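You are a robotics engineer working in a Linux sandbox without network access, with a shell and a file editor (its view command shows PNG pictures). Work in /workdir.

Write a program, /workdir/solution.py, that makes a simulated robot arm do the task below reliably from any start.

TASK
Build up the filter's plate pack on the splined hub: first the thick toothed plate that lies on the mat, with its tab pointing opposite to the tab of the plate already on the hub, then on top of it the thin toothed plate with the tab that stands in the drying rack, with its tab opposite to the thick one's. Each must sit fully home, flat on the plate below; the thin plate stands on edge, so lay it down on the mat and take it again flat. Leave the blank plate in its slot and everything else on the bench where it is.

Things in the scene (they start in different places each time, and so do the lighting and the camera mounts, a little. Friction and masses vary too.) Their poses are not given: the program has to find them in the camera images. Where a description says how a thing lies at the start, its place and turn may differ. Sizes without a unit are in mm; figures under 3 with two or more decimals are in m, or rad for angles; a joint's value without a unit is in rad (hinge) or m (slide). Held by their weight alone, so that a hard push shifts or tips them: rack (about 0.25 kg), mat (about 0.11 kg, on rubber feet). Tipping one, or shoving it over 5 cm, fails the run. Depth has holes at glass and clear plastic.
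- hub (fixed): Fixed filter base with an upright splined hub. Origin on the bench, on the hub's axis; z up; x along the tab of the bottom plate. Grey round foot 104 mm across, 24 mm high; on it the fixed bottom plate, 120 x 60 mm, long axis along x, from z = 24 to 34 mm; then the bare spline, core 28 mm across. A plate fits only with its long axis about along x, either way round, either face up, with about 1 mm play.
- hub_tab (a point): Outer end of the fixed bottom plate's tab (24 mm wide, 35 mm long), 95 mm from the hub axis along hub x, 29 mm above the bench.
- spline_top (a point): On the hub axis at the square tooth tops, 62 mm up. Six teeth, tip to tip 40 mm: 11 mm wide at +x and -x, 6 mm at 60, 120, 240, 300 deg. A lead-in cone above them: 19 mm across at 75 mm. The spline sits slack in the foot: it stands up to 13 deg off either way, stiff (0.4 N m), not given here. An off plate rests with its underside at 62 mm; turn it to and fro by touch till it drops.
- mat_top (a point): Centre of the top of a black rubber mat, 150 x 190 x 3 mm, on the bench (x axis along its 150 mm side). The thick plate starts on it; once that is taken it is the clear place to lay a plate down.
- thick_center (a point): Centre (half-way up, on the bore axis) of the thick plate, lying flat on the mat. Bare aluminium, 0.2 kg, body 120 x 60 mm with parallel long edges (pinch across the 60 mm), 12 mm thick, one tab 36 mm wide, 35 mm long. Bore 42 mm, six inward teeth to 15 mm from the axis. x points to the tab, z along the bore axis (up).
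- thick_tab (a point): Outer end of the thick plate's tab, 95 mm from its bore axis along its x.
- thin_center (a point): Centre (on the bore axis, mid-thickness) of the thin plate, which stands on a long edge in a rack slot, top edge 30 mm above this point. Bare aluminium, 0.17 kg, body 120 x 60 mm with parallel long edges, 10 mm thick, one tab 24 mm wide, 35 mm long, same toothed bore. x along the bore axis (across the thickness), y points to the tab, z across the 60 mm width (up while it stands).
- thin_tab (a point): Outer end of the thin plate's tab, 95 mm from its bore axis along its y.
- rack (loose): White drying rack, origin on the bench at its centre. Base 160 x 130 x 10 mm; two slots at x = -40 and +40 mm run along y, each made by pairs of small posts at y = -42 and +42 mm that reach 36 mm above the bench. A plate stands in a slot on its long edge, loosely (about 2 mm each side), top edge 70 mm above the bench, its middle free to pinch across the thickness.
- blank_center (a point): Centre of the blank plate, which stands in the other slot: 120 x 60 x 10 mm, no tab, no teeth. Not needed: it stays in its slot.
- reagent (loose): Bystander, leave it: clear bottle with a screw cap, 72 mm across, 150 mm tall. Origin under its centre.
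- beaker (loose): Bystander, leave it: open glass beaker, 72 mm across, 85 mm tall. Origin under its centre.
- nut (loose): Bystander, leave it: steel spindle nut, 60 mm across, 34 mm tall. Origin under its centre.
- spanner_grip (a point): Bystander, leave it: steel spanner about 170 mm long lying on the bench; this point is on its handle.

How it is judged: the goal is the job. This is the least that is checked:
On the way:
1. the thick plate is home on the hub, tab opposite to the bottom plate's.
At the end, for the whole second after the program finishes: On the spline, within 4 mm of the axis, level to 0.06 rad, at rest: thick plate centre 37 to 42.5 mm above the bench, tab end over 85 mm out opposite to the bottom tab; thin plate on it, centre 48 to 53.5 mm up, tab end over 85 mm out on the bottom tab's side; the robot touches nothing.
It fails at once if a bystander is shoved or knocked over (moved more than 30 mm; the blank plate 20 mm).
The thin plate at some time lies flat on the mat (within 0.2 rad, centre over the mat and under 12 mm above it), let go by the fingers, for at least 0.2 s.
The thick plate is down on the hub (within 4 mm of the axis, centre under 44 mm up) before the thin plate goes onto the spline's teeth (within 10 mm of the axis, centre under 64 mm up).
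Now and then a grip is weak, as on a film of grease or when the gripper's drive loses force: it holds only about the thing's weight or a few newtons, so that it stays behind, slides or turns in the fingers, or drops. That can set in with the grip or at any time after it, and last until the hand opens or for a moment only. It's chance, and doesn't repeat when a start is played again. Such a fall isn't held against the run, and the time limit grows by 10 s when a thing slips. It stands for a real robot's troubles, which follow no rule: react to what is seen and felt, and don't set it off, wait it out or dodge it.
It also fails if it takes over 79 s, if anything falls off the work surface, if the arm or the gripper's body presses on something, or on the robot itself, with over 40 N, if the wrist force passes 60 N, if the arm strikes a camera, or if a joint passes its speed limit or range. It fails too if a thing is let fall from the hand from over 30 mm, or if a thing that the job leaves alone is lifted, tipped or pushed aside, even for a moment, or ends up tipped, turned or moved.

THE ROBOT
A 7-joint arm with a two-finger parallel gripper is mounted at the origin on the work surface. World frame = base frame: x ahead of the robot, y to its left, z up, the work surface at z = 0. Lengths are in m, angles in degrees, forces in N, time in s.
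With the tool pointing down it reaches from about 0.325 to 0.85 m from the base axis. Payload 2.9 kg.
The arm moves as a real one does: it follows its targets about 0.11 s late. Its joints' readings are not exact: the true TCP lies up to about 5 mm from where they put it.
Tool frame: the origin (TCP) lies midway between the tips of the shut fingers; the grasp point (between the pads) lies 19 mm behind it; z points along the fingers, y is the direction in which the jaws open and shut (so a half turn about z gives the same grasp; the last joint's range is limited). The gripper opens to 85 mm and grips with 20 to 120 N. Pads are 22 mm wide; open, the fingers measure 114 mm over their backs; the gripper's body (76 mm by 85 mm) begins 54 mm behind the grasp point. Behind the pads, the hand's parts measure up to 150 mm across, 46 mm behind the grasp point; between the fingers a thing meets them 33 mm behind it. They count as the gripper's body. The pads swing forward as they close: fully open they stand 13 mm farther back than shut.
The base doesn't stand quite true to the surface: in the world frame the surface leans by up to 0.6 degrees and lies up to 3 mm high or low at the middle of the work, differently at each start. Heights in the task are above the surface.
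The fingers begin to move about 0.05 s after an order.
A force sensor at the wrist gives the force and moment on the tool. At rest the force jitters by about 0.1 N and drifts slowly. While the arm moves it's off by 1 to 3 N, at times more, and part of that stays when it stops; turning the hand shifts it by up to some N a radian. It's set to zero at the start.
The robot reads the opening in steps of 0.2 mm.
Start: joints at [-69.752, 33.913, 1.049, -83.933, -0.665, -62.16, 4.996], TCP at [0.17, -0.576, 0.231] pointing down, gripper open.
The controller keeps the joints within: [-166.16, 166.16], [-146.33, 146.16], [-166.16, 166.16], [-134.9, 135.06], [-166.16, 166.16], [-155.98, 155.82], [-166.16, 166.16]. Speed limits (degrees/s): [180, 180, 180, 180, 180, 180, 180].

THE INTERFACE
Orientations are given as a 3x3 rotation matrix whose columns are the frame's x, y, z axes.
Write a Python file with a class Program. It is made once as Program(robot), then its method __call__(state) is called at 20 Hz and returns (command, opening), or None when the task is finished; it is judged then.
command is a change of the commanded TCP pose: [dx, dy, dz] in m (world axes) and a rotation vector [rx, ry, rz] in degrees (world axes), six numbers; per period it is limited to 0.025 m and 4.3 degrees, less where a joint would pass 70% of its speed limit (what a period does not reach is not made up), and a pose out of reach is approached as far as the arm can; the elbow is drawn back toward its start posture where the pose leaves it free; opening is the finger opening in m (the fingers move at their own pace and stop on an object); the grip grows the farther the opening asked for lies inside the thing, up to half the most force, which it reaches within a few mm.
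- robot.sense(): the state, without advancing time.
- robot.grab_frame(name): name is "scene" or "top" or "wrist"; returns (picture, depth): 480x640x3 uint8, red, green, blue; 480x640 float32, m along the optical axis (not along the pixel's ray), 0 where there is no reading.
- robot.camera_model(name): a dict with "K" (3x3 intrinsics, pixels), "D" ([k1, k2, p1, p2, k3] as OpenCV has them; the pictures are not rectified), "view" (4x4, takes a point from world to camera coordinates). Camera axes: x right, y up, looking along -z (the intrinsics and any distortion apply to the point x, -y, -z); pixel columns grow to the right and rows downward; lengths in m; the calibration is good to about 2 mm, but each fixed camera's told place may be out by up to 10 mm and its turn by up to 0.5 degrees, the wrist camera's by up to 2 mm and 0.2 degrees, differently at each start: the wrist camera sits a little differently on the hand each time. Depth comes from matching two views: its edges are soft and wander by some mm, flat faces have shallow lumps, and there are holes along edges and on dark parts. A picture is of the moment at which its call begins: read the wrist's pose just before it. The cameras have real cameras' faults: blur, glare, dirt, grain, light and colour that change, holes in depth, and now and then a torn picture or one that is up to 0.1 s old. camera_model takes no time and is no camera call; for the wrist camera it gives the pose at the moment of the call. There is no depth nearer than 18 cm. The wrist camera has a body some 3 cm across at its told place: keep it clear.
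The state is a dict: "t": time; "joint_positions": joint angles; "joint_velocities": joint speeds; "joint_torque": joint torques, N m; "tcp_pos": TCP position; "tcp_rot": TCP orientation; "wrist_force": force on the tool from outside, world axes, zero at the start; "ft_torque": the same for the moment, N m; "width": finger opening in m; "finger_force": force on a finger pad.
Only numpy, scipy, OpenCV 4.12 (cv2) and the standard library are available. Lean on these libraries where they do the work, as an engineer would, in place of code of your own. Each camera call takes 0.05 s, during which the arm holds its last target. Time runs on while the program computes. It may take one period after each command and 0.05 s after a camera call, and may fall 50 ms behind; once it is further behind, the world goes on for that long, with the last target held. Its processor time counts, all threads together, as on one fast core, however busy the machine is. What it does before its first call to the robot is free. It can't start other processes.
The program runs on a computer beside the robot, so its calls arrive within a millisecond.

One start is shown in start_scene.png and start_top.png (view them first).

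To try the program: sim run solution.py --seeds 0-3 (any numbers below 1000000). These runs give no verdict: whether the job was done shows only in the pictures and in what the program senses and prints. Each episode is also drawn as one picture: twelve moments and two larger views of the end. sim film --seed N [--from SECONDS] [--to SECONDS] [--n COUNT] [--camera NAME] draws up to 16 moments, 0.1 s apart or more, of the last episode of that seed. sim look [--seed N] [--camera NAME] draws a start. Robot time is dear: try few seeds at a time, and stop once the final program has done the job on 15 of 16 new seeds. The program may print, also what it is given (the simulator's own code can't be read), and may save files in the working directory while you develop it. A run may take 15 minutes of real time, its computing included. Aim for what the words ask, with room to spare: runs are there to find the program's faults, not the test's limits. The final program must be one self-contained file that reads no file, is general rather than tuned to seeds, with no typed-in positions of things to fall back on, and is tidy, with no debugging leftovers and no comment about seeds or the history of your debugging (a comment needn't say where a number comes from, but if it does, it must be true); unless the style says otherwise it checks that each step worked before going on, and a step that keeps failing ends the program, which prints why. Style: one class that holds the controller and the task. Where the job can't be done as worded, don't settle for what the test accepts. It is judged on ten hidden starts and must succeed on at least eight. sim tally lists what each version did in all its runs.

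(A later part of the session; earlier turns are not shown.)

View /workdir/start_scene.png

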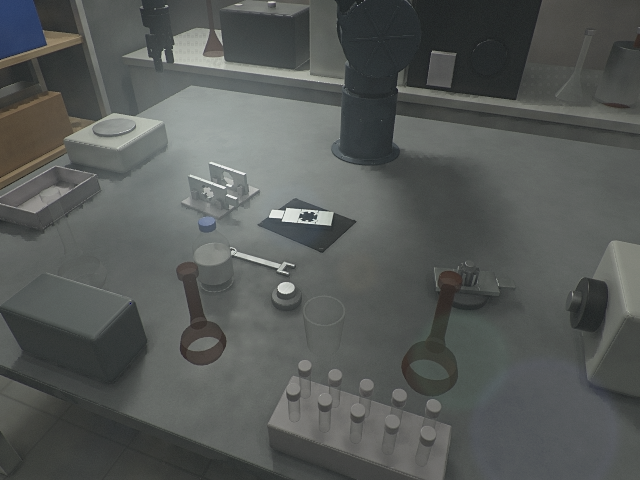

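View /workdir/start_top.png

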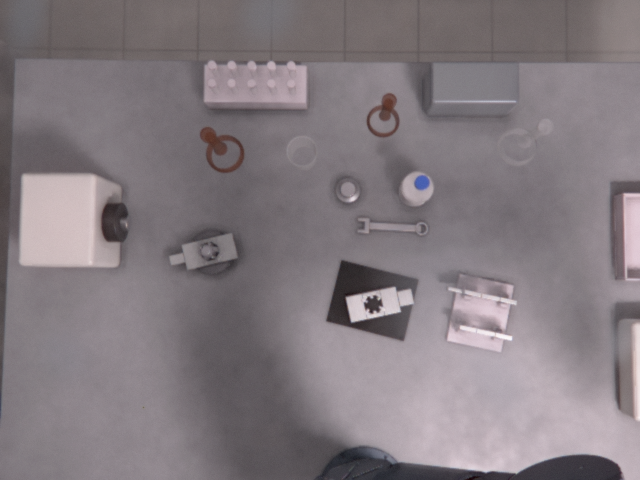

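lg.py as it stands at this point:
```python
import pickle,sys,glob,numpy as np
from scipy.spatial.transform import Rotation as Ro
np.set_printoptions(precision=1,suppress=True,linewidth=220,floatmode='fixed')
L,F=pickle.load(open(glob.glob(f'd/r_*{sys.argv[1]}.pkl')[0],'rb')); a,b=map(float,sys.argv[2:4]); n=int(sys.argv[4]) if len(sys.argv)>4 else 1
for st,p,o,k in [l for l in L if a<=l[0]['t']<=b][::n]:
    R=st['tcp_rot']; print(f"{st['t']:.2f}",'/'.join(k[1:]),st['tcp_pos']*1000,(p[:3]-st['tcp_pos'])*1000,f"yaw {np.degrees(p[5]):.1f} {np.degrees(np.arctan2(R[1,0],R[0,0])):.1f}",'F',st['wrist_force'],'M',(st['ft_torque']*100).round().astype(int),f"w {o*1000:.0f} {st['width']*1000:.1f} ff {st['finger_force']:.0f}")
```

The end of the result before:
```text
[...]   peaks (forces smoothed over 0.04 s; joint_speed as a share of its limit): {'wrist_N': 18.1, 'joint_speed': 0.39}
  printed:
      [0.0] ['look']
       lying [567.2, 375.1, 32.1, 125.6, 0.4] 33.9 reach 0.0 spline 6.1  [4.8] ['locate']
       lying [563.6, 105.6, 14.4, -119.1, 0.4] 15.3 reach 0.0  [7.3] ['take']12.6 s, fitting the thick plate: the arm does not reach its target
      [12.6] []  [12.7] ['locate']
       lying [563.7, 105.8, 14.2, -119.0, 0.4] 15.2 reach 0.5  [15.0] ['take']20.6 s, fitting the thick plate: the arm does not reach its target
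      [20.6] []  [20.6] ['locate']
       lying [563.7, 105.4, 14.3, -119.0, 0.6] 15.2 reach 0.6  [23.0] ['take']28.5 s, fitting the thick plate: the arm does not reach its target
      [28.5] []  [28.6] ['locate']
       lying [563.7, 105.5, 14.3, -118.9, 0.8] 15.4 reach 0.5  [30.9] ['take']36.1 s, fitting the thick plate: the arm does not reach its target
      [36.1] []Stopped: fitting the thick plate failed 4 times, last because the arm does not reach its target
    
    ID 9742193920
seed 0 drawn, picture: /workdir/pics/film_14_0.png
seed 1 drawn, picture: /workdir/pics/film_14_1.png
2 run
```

```bash
cd /workdir; python3 lg.py 3808 5 18.5 2; python3 lg.py 3920 10 12.7 2
```

```bash
cd /workdir; python3 lg.py 3808 23 37 2
```

View /workdir/pics/film_14_0.png

```text
5.12 take/travel/move [504.2 -31.0 118.9] [  0.8   3.0 -14.1] yaw -35.1 -35.0 F [-0.9 -0.2  0.0] M [1 3 0] w 76 85.0 ff 0
5.22 take/travel/move [504.2 -31.6 117.4] [  4.8  -1.1 -24.8] yaw -35.5 -35.0 F [-0.6 -0.0  1.2] M [ 5  7 -1] w 76 76.2 ff 0
5.33 take/travel/move [508.0 -34.8 110.2] [  6.1  -3.8 -33.4] yaw -36.0 -35.3 F [-0.7 -0.2  0.7] M [0 5 1] w 76 75.9 ff 0
5.42 take/travel/move [512.6 -37.5  95.1] [  6.5  -6.9 -33.7] yaw -36.5 -35.4 F [-0.7  0.1  0.4] M [2 3 0] w 76 75.9 ff 0
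5.53 take/travel/move [516.5 -41.4  77.6] [  6.2  -7.2 -29.1] yaw -36.8 -35.7 F [-0.5 -0.2  0.8] M [ 1  3 -1] w 76 75.9 ff 0
5.62 take/travel/move [520.1 -46.7  62.1] [  3.7  -3.2 -25.6] yaw -36.9 -36.1 F [-0.7 -0.1 -0.1] M [-1  2  0] w 76 75.9 ff 0
5.72 take/travel/move [522.8 -49.9  49.0] [  0.9   0.1 -23.6] yaw -36.9 -36.4 F [ 0.4 -0.8  0.6] M [-1 -2  1] w 76 75.9 ff 0
5.83 take/travel/move [523.5 -52.5  38.3] [  0.3   2.7 -20.3] yaw -36.9 -36.7 F [-0.2 -0.3  0.4] M [ 2  2 -1] w 76 75.9 ff 0
5.92 take/settle/wait [523.2 -55.7  29.3] [  0.6   5.9 -12.1] yaw -36.9 -37.0 F [-0.1 -0.3  0.4] M [0 0 1] w 76 75.9 ff 0
6.03 take/settle/wait [522.4 -57.3  24.7] [ 1.4  7.5 -7.5] yaw -36.9 -37.2 F [-0.8 -0.2 -0.3] M [-1  6  2] w 76 75.9 ff 0
6.12 take/settle [523.7 -56.6  25.3] [ 0.1  6.7 -8.1] yaw -36.9 -37.1 F [-0.5  0.1  0.3] M [0 2 0] w 76 75.9 ff 0
6.22 take/settle [524.9 -55.4  25.9] [-1.1  5.6 -8.7] yaw -36.9 -37.0 F [-1.1 -0.7  0.3] M [-2  7  0] w 76 75.9 ff 0
6.33 take/settle [526.9 -52.7  23.9] [-3.2  2.8 -6.7] yaw -36.9 -36.9 F [-0.6 -0.0  1.2] M [2 1 2] w 76 75.9 ff 0
6.42 take/settle [526.5 -50.8  18.8] [-2.7  1.0 -1.6] yaw -36.9 -36.9 F [-0.8 -0.3  0.2] M [-1  3  0] w 76 75.9 ff 0
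6.53 take/settle [524.3 -49.0  14.3] [-0.6 -0.9  2.9] yaw -36.9 -36.8 F [-0.4 -0.6 -0.2] M [-1 -1  0] w 76 75.9 ff 0
6.62 take/settle [521.4 -47.1  13.2] [ 2.4 -2.7  4.0] yaw -36.9 -36.7 F [-1.0 -0.1  0.1] M [-1  2  0] w 76 75.9 ff 0
6.72 take/settle [521.2 -46.8  14.1] [ 2.5 -3.0  3.1] yaw -36.9 -36.7 F [-0.1  0.4  0.5] M [2 0 0] w 76 75.9 ff 0
6.83 take/settle [520.7 -49.2  14.9] [ 3.1 -0.6  2.3] yaw -36.9 -36.8 F [-0.4 -0.2  0.4] M [-1  0  0] w 76 75.9 ff 0
6.92 take/settle [520.7 -50.7  15.6] [3.0 0.8 1.6] yaw -36.9 -36.9 F [-0.8  0.1  0.4] M [-1  0  0] w 76 75.9 ff 0
7.03 take/settle [521.4 -50.9  16.6] [2.3 1.0 0.6] yaw -36.9 -37.0 F [-0.7 -0.3 -0.1] M [-1  3  0] w 76 75.9 ff 0
7.12 take/move [523.6 -50.5  19.0] [ 0.1  0.7 -2.6] yaw -36.9 -36.9 F [-0.7  0.1  0.8] M [1 1 1] w 76 75.9 ff 0
7.22 take/move [525.1 -50.1  20.5] [-1.4  0.4 -9.3] yaw -36.9 -36.9 F [-0.2  0.1  0.5] M [ 0  0 -1] w 76 75.9 ff 0
7.33 take/move [525.7 -50.1  20.6] [ -2.0   0.4 -16.2] yaw -36.9 -36.9 F [-1.0  0.1  0.1] M [-1  9  0] w 76 75.9 ff 0
7.42 take/move [530.6 -50.3  18.7] [ -6.9   0.6 -19.0] yaw -36.9 -36.9 F [0.0 0.1 1.4] M [-2 -4  0] w 76 75.9 ff 0
7.53 take/touch_down/rest_force [528.9 -50.0  10.0] [ -5.2   0.3 -10.8] yaw -36.9 -36.9 F [-0.2  0.2  0.1] M [-1  2  0] w 76 75.9 ff 0
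7.62 take/touch_down/rest_force [526.1 -49.8   3.5] [-2.3  0.1 -4.3] yaw -36.9 -36.9 F [-0.8  0.1 -0.9] M [0 4 1] w 76 75.9 ff 0
7.72 take/touch_down [526.2 -50.0   2.7] [-2.5  0.3 -4.9] yaw -36.9 -36.9 F [-0.6  0.1 -0.0] M [0 3 2] w 76 75.9 ff 0
7.83 take/touch_down [527.6 -50.1   3.2] [-3.9  0.4 -6.8] yaw -36.9 -36.9 F [-0.3  0.0  0.5] M [-2  2  1] w 76 75.9 ff 0
7.92 take/touch_down [527.8 -50.1   2.1] [-4.1  0.4 -7.1] yaw -36.9 -36.9 F [-0.4  0.2  0.6] M [1 0 1] w 76 75.9 ff 0
8.03 take/touch_down [527.3 -50.0   0.1] [-3.6  0.3 -6.5] yaw -36.9 -36.9 F [-0.5 -0.1  0.2] M [-1  4 -1] w 76 75.9 ff 0
8.12 take/touch_down [527.0 -50.0  -1.7] [-3.3  0.3 -6.1] yaw -36.9 -36.9 F [-0.6  0.0  0.5] M [0 2 1] w 76 75.9 ff 0
8.22 take/touch_down [527.0 -50.0  -3.2] [-3.3  0.3 -6.0] yaw -36.9 -36.9 F [-0.6 -0.1  0.7] M [0 3 0] w 76 75.9 ff 0
8.32 take/touch_down [527.1 -50.0  -4.6] [-3.4  0.3 -6.0] yaw -36.9 -36.9 F [-0.6 -0.5  0.7] M [-1  4  1] w 76 75.9 ff 0
8.43 take/move [527.1 -50.1  -5.4] [-3.4  0.4  0.9] yaw -36.9 -37.0 F [-2.3  1.9 12.2] M [ 5 66 -9] w 76 75.9 ff 6
8.53 take/move [527.2 -50.1  -5.3] [-3.4  0.4  4.4] yaw -36.9 -37.0 F [-2.2  1.4  7.0] M [ 9 50 -8] w 76 75.9 ff 3
8.62 take/move [527.2 -50.1  -5.1] [-3.5  0.4  6.2] yaw -36.9 -36.9 F [-1.7 -0.0  0.9] M [ 2 26 -4] w 76 75.9 ff 0
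8.72 take/settle/wait [526.0 -50.1  -2.3] [-2.3  0.4  3.3] yaw -36.9 -36.9 F [-0.6 -0.1  0.5] M [-1  7  0] w 76 75.9 ff 0
8.82 take/settle/wait [527.0 -50.2   1.7] [-3.3  0.5 -0.6] yaw -36.9 -36.9 F [-0.5  0.1 -0.0] M [-1  3  0] w 76 75.9 ff 0
8.93 take/settle [527.7 -50.2   3.7] [-4.0  0.5 -2.6] yaw -36.9 -36.9 F [-0.5 -0.2  0.6] M [0 3 1] w 76 75.9 ff 0
9.03 take/settle [526.7 -50.0   4.0] [-2.9  0.3 -2.9] yaw -36.9 -36.9 F [-0.7 -0.3  0.4] M [-2  3  1] w 76 75.9 ff 0
9.12 take/settle [525.5 -49.7   4.2] [-1.8  0.0 -3.1] yaw -36.9 -36.9 F [-0.6 -0.2  0.5] M [-1  4  1] w 76 75.9 ff 0
9.22 take/settle [525.3 -49.6   4.4] [-1.6 -0.1 -3.4] yaw -36.9 -36.9 F [-0.7 -0.3  0.2] M [-1  4  2] w 76 75.9 ff 0
9.32 take/settle [525.6 -49.7   4.6] [-1.9 -0.0 -3.6] yaw -36.9 -36.9 F [-0.3 -0.1  0.8] M [-1  1  0] w 76 75.9 ff 0
9.43 take/settle [524.1 -49.7   2.1] [-0.4 -0.0 -1.1] yaw -36.9 -36.9 F [-0.5 -0.1  0.8] M [-2  2  0] w 76 75.9 ff 0
9.53 take/settle [521.5 -49.6  -1.4] [ 2.2 -0.1  2.5] yaw -36.9 -36.9 F [-0.4 -0.1 -0.1] M [-2  0  0] w 76 75.9 ff 0
9.62 take/settle [520.2 -49.6  -3.2] [ 3.5 -0.1  4.2] yaw -36.9 -36.9 F [-0.5 -0.1  0.2] M [0 2 1] w 76 75.9 ff 0
9.72 take/settle [521.0 -49.8  -2.6] [2.7 0.1 3.6] yaw -36.9 -36.9 F [-0.4 -0.3  0.4] M [-2  0  2] w 76 75.9 ff 0
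9.82 take/settle [521.3 -49.8  -2.5] [2.5 0.1 3.5] yaw -36.9 -36.9 F [-0.4 -0.3  0.2] M [-1  2  1] w 76 75.9 ff 0
9.93 take/close_on [521.6 -49.7  -2.2] [2.1 0.0 3.2] yaw -36.9 -36.9 F [-0.4 -0.3  0.5] M [-2  1  0] w 68 75.9 ff 0
10.03 take/close_on [522.4 -49.7  -1.1] [ 1.4 -0.0  2.1] yaw -36.9 -36.9 F [-0.8  0.2 -0.4] M [-1  3  2] w 60 68.3 ff 0
10.12 take/close_on [523.7 -49.8   0.7] [-0.0  0.1  0.3] yaw -36.9 -36.9 F [-0.9 -0.1  0.2] M [-3  8  1] w 52 60.3 ff 0
10.22 take/close_on/wait [525.0 -49.7   2.0] [-1.3  0.0 -0.9] yaw -36.9 -36.9 F [-0.4  0.1 -1.3] M [1 0 1] w 48 58.3 ff 65
10.32 take/close_on/wait [525.1 -49.6   2.2] [-1.4 -0.1 -1.2] yaw -36.9 -36.9 F [-0.2 -0.2 -1.0] M [-1  0  1] w 48 58.3 ff 65
10.43 take/close_on/wait [525.2 -49.7   2.3] [-1.5 -0.0 -1.3] yaw -36.9 -36.9 F [-0.4 -0.2 -1.3] M [0 4 1] w 48 58.3 ff 65
10.53 thread/travel/move [525.6 -49.7   2.6] [-1.8  0.0 -0.0] yaw -36.9 -36.9 F [-0.5 -0.1 -1.2] M [0 3 0] w 48 58.3 ff 65
10.62 thread/travel/move [525.8 -49.7   2.8] [-2.0  0.0 10.6] yaw -36.9 -36.9 F [-0.4 -0.2 -1.6] M [-1  3  0] w 48 58.3 ff 65
10.72 thread/travel/move [523.9 -49.6   7.1] [-0.2 -0.1 24.4] yaw -36.9 -36.9 F [-0.5 -0.3 -2.5] M [1 6 1] w 48 58.3 ff 65
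10.82 thread/travel/move [523.4 -49.7  21.1] [ 0.3  0.0 31.9] yaw -36.9 -36.9 F [-1.0 -0.9 -2.6] M [-1  7 -1] w 48 58.3 ff 65
10.93 thread/travel/move [525.2 -49.9  42.6] [-1.4  0.2 31.7] yaw -36.9 -36.9 F [-0.1 -0.9 -1.8] M [-1  2  1] w 48 58.3 ff 65
11.03 thread/travel/move [526.1 -49.7  65.6] [-3.2 -3.6 26.0] yaw -38.3 -36.9 F [-0.2 -0.7 -0.6] M [1 2 0] w 48 58.3 ff 65
11.12 thread/travel/move [526.7 -50.7  86.5] [ -5.9 -11.7  14.4] yaw -42.2 -37.4 F [-0.8  0.4 -0.5] M [7 4 1] w 48 58.3 ff 65
11.22 thread/travel/move [526.2 -56.1 101.9] [ -8.7 -20.3  -0.2] yaw -48.0 -39.9 F [-0.4  0.3  0.2] M [2 4 0] w 48 58.3 ff 65
11.32 thread/travel/move [524.4 -63.7 107.7] [-11.0 -30.4  -6.1] yaw -55.3 -44.2 F [-0.9  0.7 -0.8] M [11  1  1] w 48 58.3 ff 65
11.43 thread/travel/move [521.4 -78.3 110.9] [-12.7 -35.7  -9.2] yaw -63.5 -50.5 F [-0.5 -0.6 -2.4] M [4 7 1] w 48 58.3 ff 65
11.53 thread/travel/move [518.3 -97.3 112.7] [-14.1 -36.4 -11.0] yaw -71.7 -58.2 F [-0.5 -0.0 -2.0] M [4 3 1] w 48 58.3 ff 65
11.62 thread/travel/move [ 513.6 -117.2  112.4] [-14.0 -36.3 -10.7] yaw -79.9 -66.3 F [-0.5 -0.6 -0.6] M [1 3 0] w 48 58.3 ff 65
11.72 thread/travel/move [ 508.9 -137.0  111.8] [-13.9 -36.3 -10.2] yaw -88.1 -74.4 F [ 0.1 -0.7 -0.5] M [2 4 1] w 48 58.3 ff 65
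11.82 thread/travel/move [ 504.5 -156.8  111.7] [-14.1 -36.3 -10.0] yaw -96.3 -82.6 F [-1.0 -0.5 -0.9] M [3 2 1] w 48 58.3 ff 65
11.93 thread/travel/move [ 500.1 -176.7  111.7] [-14.4 -36.3 -10.0] yaw -104.5 -90.8 F [ 0.9 -0.9 -0.9] M [ 1  2 -1] w 48 58.3 ff 65
12.03 thread/travel/move [ 495.7 -196.5  111.6] [-14.3 -35.2  -9.9] yaw -112.3 -99.1 F [ 0.4 -0.6 -1.7] M [ 1  1 -1] w 48 58.3 ff 65
12.12 thread/travel/move [ 491.3 -216.2  111.5] [-13.5 -30.8  -9.9] yaw -118.6 -107.1 F [ 0.9 -0.9 -1.4] M [-2  2  0] w 48 58.3 ff 65
12.22 thread/travel/move [ 487.2 -234.0  111.3] [-11.9 -24.0  -9.6] yaw -123.2 -114.2 F [ 0.3 -0.9 -0.7] M [-4  1  0] w 48 58.3 ff 65
12.32 thread/travel/move [ 483.9 -247.8  111.0] [ -9.9 -15.7 -12.2] yaw -125.5 -119.7 F [ 0.1 -0.4 -1.2] M [-3  3  0] w 48 58.3 ff 65
12.43 thread/travel/move [ 482.0 -256.9  110.4] [ -8.1  -7.1 -19.9] yaw -125.7 -123.2 F [ 0.7 -0.5 -1.0] M [-6 -5  0] w 48 58.3 ff 65
12.53 thread/travel/move [ 477.8 -261.5  106.7] [ -4.0  -2.5 -23.8] yaw -125.7 -125.0 F [-1.5  0.0 -0.1] M [-2 17  1] w 48 58.3 ff 65
12.62 thread/travel/move [ 481.6 -263.4   96.7] [ -7.8  -0.6 -15.4] yaw -125.7 -125.6 F [ 1.6 -0.9 -1.1] M [ -5 -16  -1] w 48 58.3 ff 65
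12.72 thread/settle/wait [ 479.5 -262.1   86.5] [-5.6 -1.9 -5.1] yaw -125.7 -125.6 F [ 0.5 -0.2 -2.2] M [ 3 -2  0] w 48 58.3 ff 65
12.82 thread/settle/wait [ 476.3 -262.9   83.6] [-2.4 -1.1 -2.2] yaw -125.7 -125.7 F [ 0.3 -0.3 -1.1] M [1 1 0] w 48 58.3 ff 65
12.93 thread/settle [ 475.1 -263.7   81.4] [-1.2 -0.3 -0.1] yaw -125.7 -125.7 F [ 0.5 -0.8 -1.6] M [-1 -3  1] w 48 58.3 ff 65
13.03 thread/settle [ 473.7 -263.2   79.2] [ 0.2 -0.8  2.1] yaw -125.7 -125.6 F [ 0.9 -0.8 -1.3] M [-2 -5  0] w 48 58.3 ff 65
13.12 thread/settle [ 472.5 -263.5   79.0] [ 1.4 -0.5  2.3] yaw -125.7 -125.7 F [ 0.1 -0.3 -1.4] M [2 1 1] w 48 58.3 ff 65
13.22 thread/settle [ 473.7 -264.7   82.2] [ 0.1  0.7 -0.9] yaw -125.7 -125.7 F [ 0.3 -0.7 -1.3] M [-1  0  1] w 48 58.3 ff 65
13.32 thread/settle [ 475.4 -265.3   85.0] [-1.5  1.3 -3.7] yaw -125.7 -125.7 F [ 0.4 -0.8 -0.9] M [-3 -3  0] w 48 58.3 ff 65
13.43 thread/settle [ 475.8 -264.8   84.9] [-1.9  0.8 -3.6] yaw -125.7 -125.6 F [ 0.4 -0.2 -0.7] M [ 1 -2  0] w 48 58.3 ff 65
13.53 thread/settle [ 474.9 -263.8   83.0] [-1.0 -0.2 -1.7] yaw -125.7 -125.6 F [ 0.1  0.0 -1.4] M [2 0 0] w 48 58.3 ff 65
13.62 thread/rest_force [ 474.3 -263.7   81.8] [-0.4 -0.3 -0.5] yaw -125.7 -125.6 F [ 0.4 -0.6 -1.3] M [-1 -2  0] w 48 58.3 ff 65
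13.72 thread/rest_force [ 473.5 -263.7   80.5] [ 0.4 -0.3  0.8] yaw -125.7 -125.6 F [ 0.3 -0.4 -1.3] M [-1 -2  0] w 48 58.3 ff 65
13.82 thread [ 472.8 -263.7   79.3] [ 1.0 -0.3 -0.3] yaw -125.7 -125.6 F [ 0.3 -0.5 -1.2] M [ 0 -2  0] w 48 58.3 ff 65
13.93 thread [ 472.8 -263.6   77.9] [ 1.1 -0.4 -1.2] yaw -125.7 -125.6 F [ 0.3 -0.6 -0.9] M [ 0 -2  1] w 48 58.3 ff 65
14.03 thread [ 473.1 -263.7   76.2] [ 0.8 -0.3 -1.3] yaw -125.7 -125.6 F [ 0.2 -0.4 -1.2] M [ 1 -2  0] w 48 58.3 ff 65
14.12 thread [ 473.4 -263.8   74.7] [ 0.5 -0.2 -1.1] yaw -125.7 -125.7 F [ 0.4 -0.2 -1.2] M [ 0 -3  1] w 48 58.3 ff 65
14.22 thread [ 473.4 -263.8   73.4] [ 0.5 -0.2 -1.1] yaw -125.7 -125.7 F [ 0.4 -0.2 -1.1] M [ 2 -1  1] w 48 58.3 ff 65
14.32 thread [ 473.5 -263.8   72.1] [ 0.4 -0.2 -1.2] yaw -125.7 -125.6 F [ 0.4 -0.3 -1.2] M [-1 -2  0] w 48 58.3 ff 65
14.43 thread [ 473.6 -263.8   70.9] [ 0.3 -0.1 -1.3] yaw -125.7 -125.6 F [ 0.4 -0.5 -1.3] M [ 0 -1  1] w 48 58.3 ff 65
14.53 thread [ 473.6 -263.8   69.8] [ 0.3 -0.1 -1.4] yaw -125.7 -125.6 F [ 0.4 -0.4 -1.0] M [ 0 -1  0] w 48 58.3 ff 65
14.62 thread [ 473.8 -263.9   68.7] [ 0.1 -0.1 -1.6] yaw -125.7 -125.6 F [ 0.4 -0.7 -1.4] M [ 0 -2 -1] w 48 58.3 ff 65
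14.72 thread [ 473.9 -263.9   67.6] [ 0.0 -0.0 -1.9] yaw -125.7 -125.6 F [ 0.3 -0.5 -1.2] M [ 0 -1  1] w 48 58.3 ff 65
14.82 thread [ 474.1 -264.0   66.6] [-0.2  0.0 -2.2] yaw -125.7 -125.6 F [ 0.3 -0.4 -1.2] M [ 1 -2 -1] w 48 58.3 ff 65
14.93 thread [ 474.2 -264.0   65.6] [-0.3  0.1 -2.6] yaw -125.7 -125.6 F [ 0.6 -0.6 -1.3] M [ 0 -2 -1] w 48 58.3 ff 65
15.03 thread [ 474.5 -264.1   64.7] [-0.6  0.2 -3.0] yaw -125.7 -125.6 F [ 0.3 -0.5 -1.3] M [ 1 -1  0] w 48 58.3 ff 65
15.12 thread [ 474.7 -264.2   63.8] [-0.8  0.2 -3.3] yaw -125.7 -125.6 F [ 0.2 -0.3 -1.0] M [ 0 -1  1] w 48 58.3 ff 65
15.22 thread [ 474.8 -264.0   62.5] [-0.9  0.1 -3.1] yaw -125.7 -125.6 F [0.6 0.9 0.3] M [30 -7  1] w 48 58.3 ff 65
15.32 thread [ 474.5 -263.9   60.7] [-0.6  0.1 -1.0] yaw -125.7 -125.6 F [-0.0  3.1 13.8] M [107   0  -1] w 48 58.3 ff 66
15.43 thread [ 473.6 -263.2   58.6] [ 0.3 -0.5  0.2] yaw -125.7 -125.6 F [1.0 0.8 1.0] M [ 34 -17  -1] w 48 58.3 ff 65
15.53 thread [ 473.6 -263.0   58.6] [ 0.3 -0.6 -0.5] yaw -125.7 -125.6 F [-0.0  2.1  2.0] M [60  2  2] w 48 58.3 ff 65
15.62 thread [ 473.9 -262.9   57.5] [ 0.0 -0.5 -0.7] yaw -125.7 -125.6 F [ 1.4  2.5 -0.7] M [ 63 -15   2] w 48 58.3 ff 65
15.72 thread [ 473.9 -262.9   56.9] [ 0.1 -0.3 -1.2] yaw -125.7 -125.6 F [ 1.7  3.2 -0.1] M [ 78 -21   0] w 48 58.3 ff 65
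15.82 thread [ 473.8 -262.8   55.1] [ 0.2 -0.1 -1.5] yaw -126.5 -125.6 F [ 2.0  2.8 -0.7] M [ 68 -35   1] w 48 58.3 ff 65
15.93 thread [ 473.8 -262.8   53.4] [ 0.1  0.3 -2.0] yaw -128.1 -126.0 F [ 2.5  3.5 -0.7] M [ 77 -43   0] w 48 58.3 ff 65
16.02 thread [ 473.7 -262.7   51.2] [ 0.2  0.6 -1.7] yaw -129.4 -127.0 F [3.0 4.3 0.3] M [107 -54   5] w 48 58.3 ff 65
16.12 thread [ 473.3 -262.4   48.4] [ 0.7  0.7 -0.8] yaw -129.4 -128.2 F [3.1 5.5 0.1] M [123 -55   8] w 48 58.3 ff 65
16.23 thread [ 473.3 -262.2   46.4] [ 0.9  1.0 -0.5] yaw -129.4 -128.9 F [2.8 6.5 0.4] M [144 -49  14] w 48 58.3 ff 65
16.32 thread [ 473.3 -262.2   45.0] [ 1.2  1.6 -0.7] yaw -129.4 -129.1 F [4.2 8.1 1.3] M [178 -84  16] w 48 58.3 ff 65
16.43 thread [ 473.3 -262.1   43.8] [ 1.4  2.0 -0.9] yaw -129.4 -129.3 F [3.5 6.2 0.7] M [141 -75  14] w 48 58.3 ff 65
16.52 thread [ 473.4 -261.8   42.3] [ 1.4  1.9 -1.5] yaw -129.4 -129.5 F [ 1.9  1.4 -0.6] M [ 34 -32   3] w 48 58.3 ff 65
16.62 thread [ 473.4 -261.2   40.6] [ 1.4  1.3 -2.2] yaw -129.4 -129.6 F [ 0.8 -0.8 -1.2] M [-10 -12   0] w 48 58.3 ff 65
16.73 thread [ 474.0 -260.7   38.6] [ 0.8  0.8 -1.4] yaw -129.4 -129.4 F [ 0.0 -3.3 -0.7] M [-66   8   6] w 48 58.3 ff 65
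16.82 thread [ 474.2 -260.7   36.8] [ 0.6  0.4 -0.7] yaw -129.4 -129.3 F [ 0.3 -5.0 -0.2] M [-97   7   6] w 48 58.3 ff 65
16.93 thread [ 474.1 -260.6   35.5] [ 0.7  0.1 -0.5] yaw -129.4 -129.4 F [ 0.2 -5.6 -0.2] M [-102   10    6] w 48 58.3 ff 65
17.02 thread [ 474.1 -260.6   34.5] [ 0.6 -0.2 -0.6] yaw -129.4 -129.4 F [-0.1 -5.2  0.1] M [-96  10   7] w 48 58.3 ff 65
17.12 thread [ 474.2 -260.6   33.4] [ 0.5 -0.5 -0.5] yaw -129.4 -129.4 F [ 0.0 -4.6  0.2] M [-89   8   6] w 48 58.3 ff 65
17.23 thread [ 474.2 -260.7   32.2] [ 0.5 -0.7 -0.5] yaw -129.4 -129.4 F [ 0.2 -4.3 -0.4] M [-76   4   5] w 48 58.3 ff 65
17.32 thread [ 474.1 -260.7   31.1] [ 0.5 -0.8 -0.5] yaw -129.4 -129.4 F [ 0.1 -3.5 -0.7] M [-62   4   4] w 48 58.3 ff 65
17.43 thread [ 474.3 -260.9   30.8] [ 0.3 -0.6  0.4] yaw -129.4 -129.4 F [-2.7  1.5 19.3] M [17 22  1] w 48 58.3 ff 67
17.52 thread/let_go [ 474.4 -260.9   30.8] [ 0.1 -0.5  1.1] yaw -129.4 -129.4 F [-2.9  3.0 24.5] M [43 19  1] w 53 58.3 ff 68
17.62 thread/let_go [ 474.3 -260.9   30.8] [ 0.1 -0.5  1.1] yaw -129.4 -129.4 F [-2.3  3.3 28.3] M [47  3  0] w 63 58.3 ff 68
17.73 thread/let_go [ 473.3 -260.0   29.1] [ 1.1 -1.4  2.8] yaw -129.4 -129.4 F [ 0.1 -0.3  0.1] M [ 0 -1  0] w 73 62.6 ff 0
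17.82 thread/let_go/wait [ 472.7 -259.3   28.9] [ 1.7 -2.1  3.0] yaw -129.4 -129.4 F [ 0.8 -0.4  1.1] M [-2 -3  0] w 76 72.5 ff 0
17.93 thread/let_go/wait [ 472.6 -259.9   28.1] [ 1.9 -1.4  3.8] yaw -129.4 -129.4 F [ 0.1 -0.1 -0.3] M [0 2 0] w 76 75.9 ff 0
18.02 locate/look/travel/move [ 473.3 -260.6   28.7] [ 1.1 -0.7  8.7] yaw -129.4 -129.4 F [ 0.8 -0.5  0.9] M [-2 -5  1] w 85 75.9 ff 0
18.12 locate/look/travel/move [ 472.9 -260.7   28.5] [ 1.6 -0.7 22.4] yaw -129.4 -129.4 F [ 0.7 -0.4 -0.6] M [-1 -3  1] w 85 85.0 ff 0
18.23 locate/look/travel/move [ 473.9 -261.1   36.0] [ 0.6 -0.3 31.8] yaw -129.4 -129.4 F [ 1.1 -1.6 -1.0] M [-5 -9  1] w 85 85.0 ff 0
18.32 locate/look/travel/move [ 471.7 -259.3   52.7] [ 3.0 -1.9 31.5] yaw -129.4 -129.4 F [ 0.6 -0.2  0.7] M [0 0 0] w 85 85.0 ff 0
18.43 locate/look/travel/move [ 471.4 -258.5   71.3] [ 6.9  1.7 29.2] yaw -129.4 -129.4 F [0.1 0.1 1.0] M [ 1 -3  1] w 85 85.0 ff 0
10.01 take/touch_down/rest_force [563.7  98.5  11.5] [ -4.2   0.1 -13.4] yaw -119.1 -118.9 F [0.2 0.1 0.4] M [ 0 -3 -1] w 76 75.9 ff 0
10.11 take/touch_down/rest_force [562.0  97.7   5.2] [-2.5  0.9 -7.2] yaw -119.1 -118.9 F [-0.4 -0.1  0.1] M [ 0  2 -1] w 76 75.9 ff 0
10.21 take/touch_down [562.2  97.5   4.0] [-2.6  1.1 -7.3] yaw -119.1 -118.9 F [ 0.0 -0.2  0.5] M [ 0  0 -1] w 76 75.9 ff 0
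10.31 take/touch_down [563.2  97.7   4.2] [-3.7  0.9 -8.9] yaw -119.1 -118.9 F [ 0.1 -0.1  0.5] M [ 1 -1 -1] w 76 75.9 ff 0
10.41 take/touch_down [563.9  97.6   3.5] [-4.4  0.9 -9.6] yaw -119.1 -118.9 F [ 0.1 -0.1  0.8] M [ 0 -1 -1] w 76 75.9 ff 0
10.51 take/touch_down [563.5  97.4   1.4] [-3.9  1.1 -9.0] yaw -119.1 -118.9 F [ 0.1 -0.1  0.4] M [1 0 0] w 76 75.9 ff 0
10.61 take/touch_down [563.4  97.3  -0.3] [-3.9  1.3 -8.6] yaw -119.1 -118.9 F [ 0.1 -0.1  0.2] M [ 0 -1 -1] w 76 75.9 ff 0
10.71 take/touch_down [563.5  97.1  -1.8] [-3.9  1.4 -8.6] yaw -119.1 -118.9 F [-0.1 -0.2  0.6] M [2 0 0] w 76 75.9 ff 0
10.81 take/touch_down [563.5  97.8  -3.2] [-4.0  0.8 -8.6] yaw -119.1 -118.9 F [-0.2 -0.1  0.4] M [ 0 -1  0] w 76 75.9 ff 0
10.91 take/touch_down [563.4  99.0  -4.8] [-3.9 -0.4 -8.4] yaw -119.1 -118.8 F [-0.0  0.2  0.5] M [ 2  0 -1] w 76 75.9 ff 0
11.01 take/touch_down [563.4  99.1  -6.2] [-3.9 -0.5 -8.4] yaw -119.1 -118.8 F [-0.2 -0.2  0.4] M [ 0 -1  0] w 76 75.9 ff 0
11.11 take/touch_down [563.4  99.4  -7.4] [-3.9 -0.8  0.0] yaw -119.1 -118.7 F [-1.5  0.7 12.1] M [36 72 -1] w 76 75.9 ff 6
11.21 take/move [563.5  99.3  -7.5] [-3.9 -0.7  2.5] yaw -119.1 -118.8 F [-3.0  3.4 16.2] M [103 115  -7] w 76 75.9 ff 8
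11.31 take/move [563.5  99.3  -7.3] [-3.9 -0.7  5.7] yaw -119.1 -118.8 F [-2.5  2.2  4.7] M [56 63 -4] w 76 75.9 ff 2
11.41 take/settle/wait [563.9  99.0  -4.8] [-4.3 -0.4  3.7] yaw -119.1 -118.8 F [ 0.4 -0.3 -0.3] M [-1 -2  0] w 76 75.9 ff 0
11.51 take/settle/wait [563.4  99.3  -0.3] [-3.8 -0.7 -0.9] yaw -119.1 -118.8 F [-0.1 -0.1  0.2] M [3 1 1] w 76 75.9 ff 0
11.61 take/settle [564.7  99.2   2.9] [-5.1 -0.6 -4.1] yaw -119.1 -118.8 F [-0.3 -0.1  0.6] M [ 0 -2  0] w 76 75.9 ff 0
11.71 take/settle [564.6  99.4   4.0] [-5.1 -0.8 -5.2] yaw -119.1 -118.8 F [-0.3  0.1  0.3] M [4 0 0] w 76 75.9 ff 0
11.81 take/settle [564.6  97.7   3.8] [-5.0  0.9 -5.0] yaw -119.1 -118.9 F [-0.5 -0.3  0.0] M [-1  2  0] w 76 75.9 ff 0
11.91 take/settle [562.9  96.6   3.3] [-3.4  2.0 -4.5] yaw -119.1 -119.0 F [-0.3 -0.2  1.0] M [-1  0  0] w 76 75.9 ff 0
12.01 take/settle [559.1  97.4   1.6] [ 0.5  1.2 -2.7] yaw -119.1 -119.0 F [-0.1 -0.6  0.0] M [ 0  3 -2] w 76 75.9 ff 0
12.11 take/settle [557.4  98.7   0.8] [ 2.2 -0.1 -2.0] yaw -119.1 -119.1 F [-0.2 -0.1  0.5] M [1 0 0] w 76 75.9 ff 0
12.21 take/settle [555.6  98.9  -1.8] [ 3.9 -0.3  0.6] yaw -119.1 -119.2 F [-0.1  0.1  0.8] M [-1  0  0] w 76 75.9 ff 0
12.31 take/settle [553.9  98.4  -4.9] [5.6 0.2 3.7] yaw -119.1 -119.2 F [-0.4 -0.2  0.4] M [-1  1  0] w 76 75.9 ff 0
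12.41 take/settle [555.3  98.7  -6.2] [ 4.2 -0.2  5.0] yaw -119.1 -119.2 F [-0.3 -0.2  0.5] M [-1 -1  1] w 76 75.9 ff 0
12.51 take/settle [556.3  98.9  -5.9] [ 3.3 -0.3  4.7] yaw -119.1 -119.2 F [-0.0  0.1  1.0] M [ 1 -3  0] w 76 75.9 ff 0
12.61  [556.1  98.9  -6.1] [ 3.5 -0.3  4.9] yaw -119.1 -119.2 F [-0.5  0.1  0.5] M [ 0  2 -1] w 76 75.9 ff 0
```

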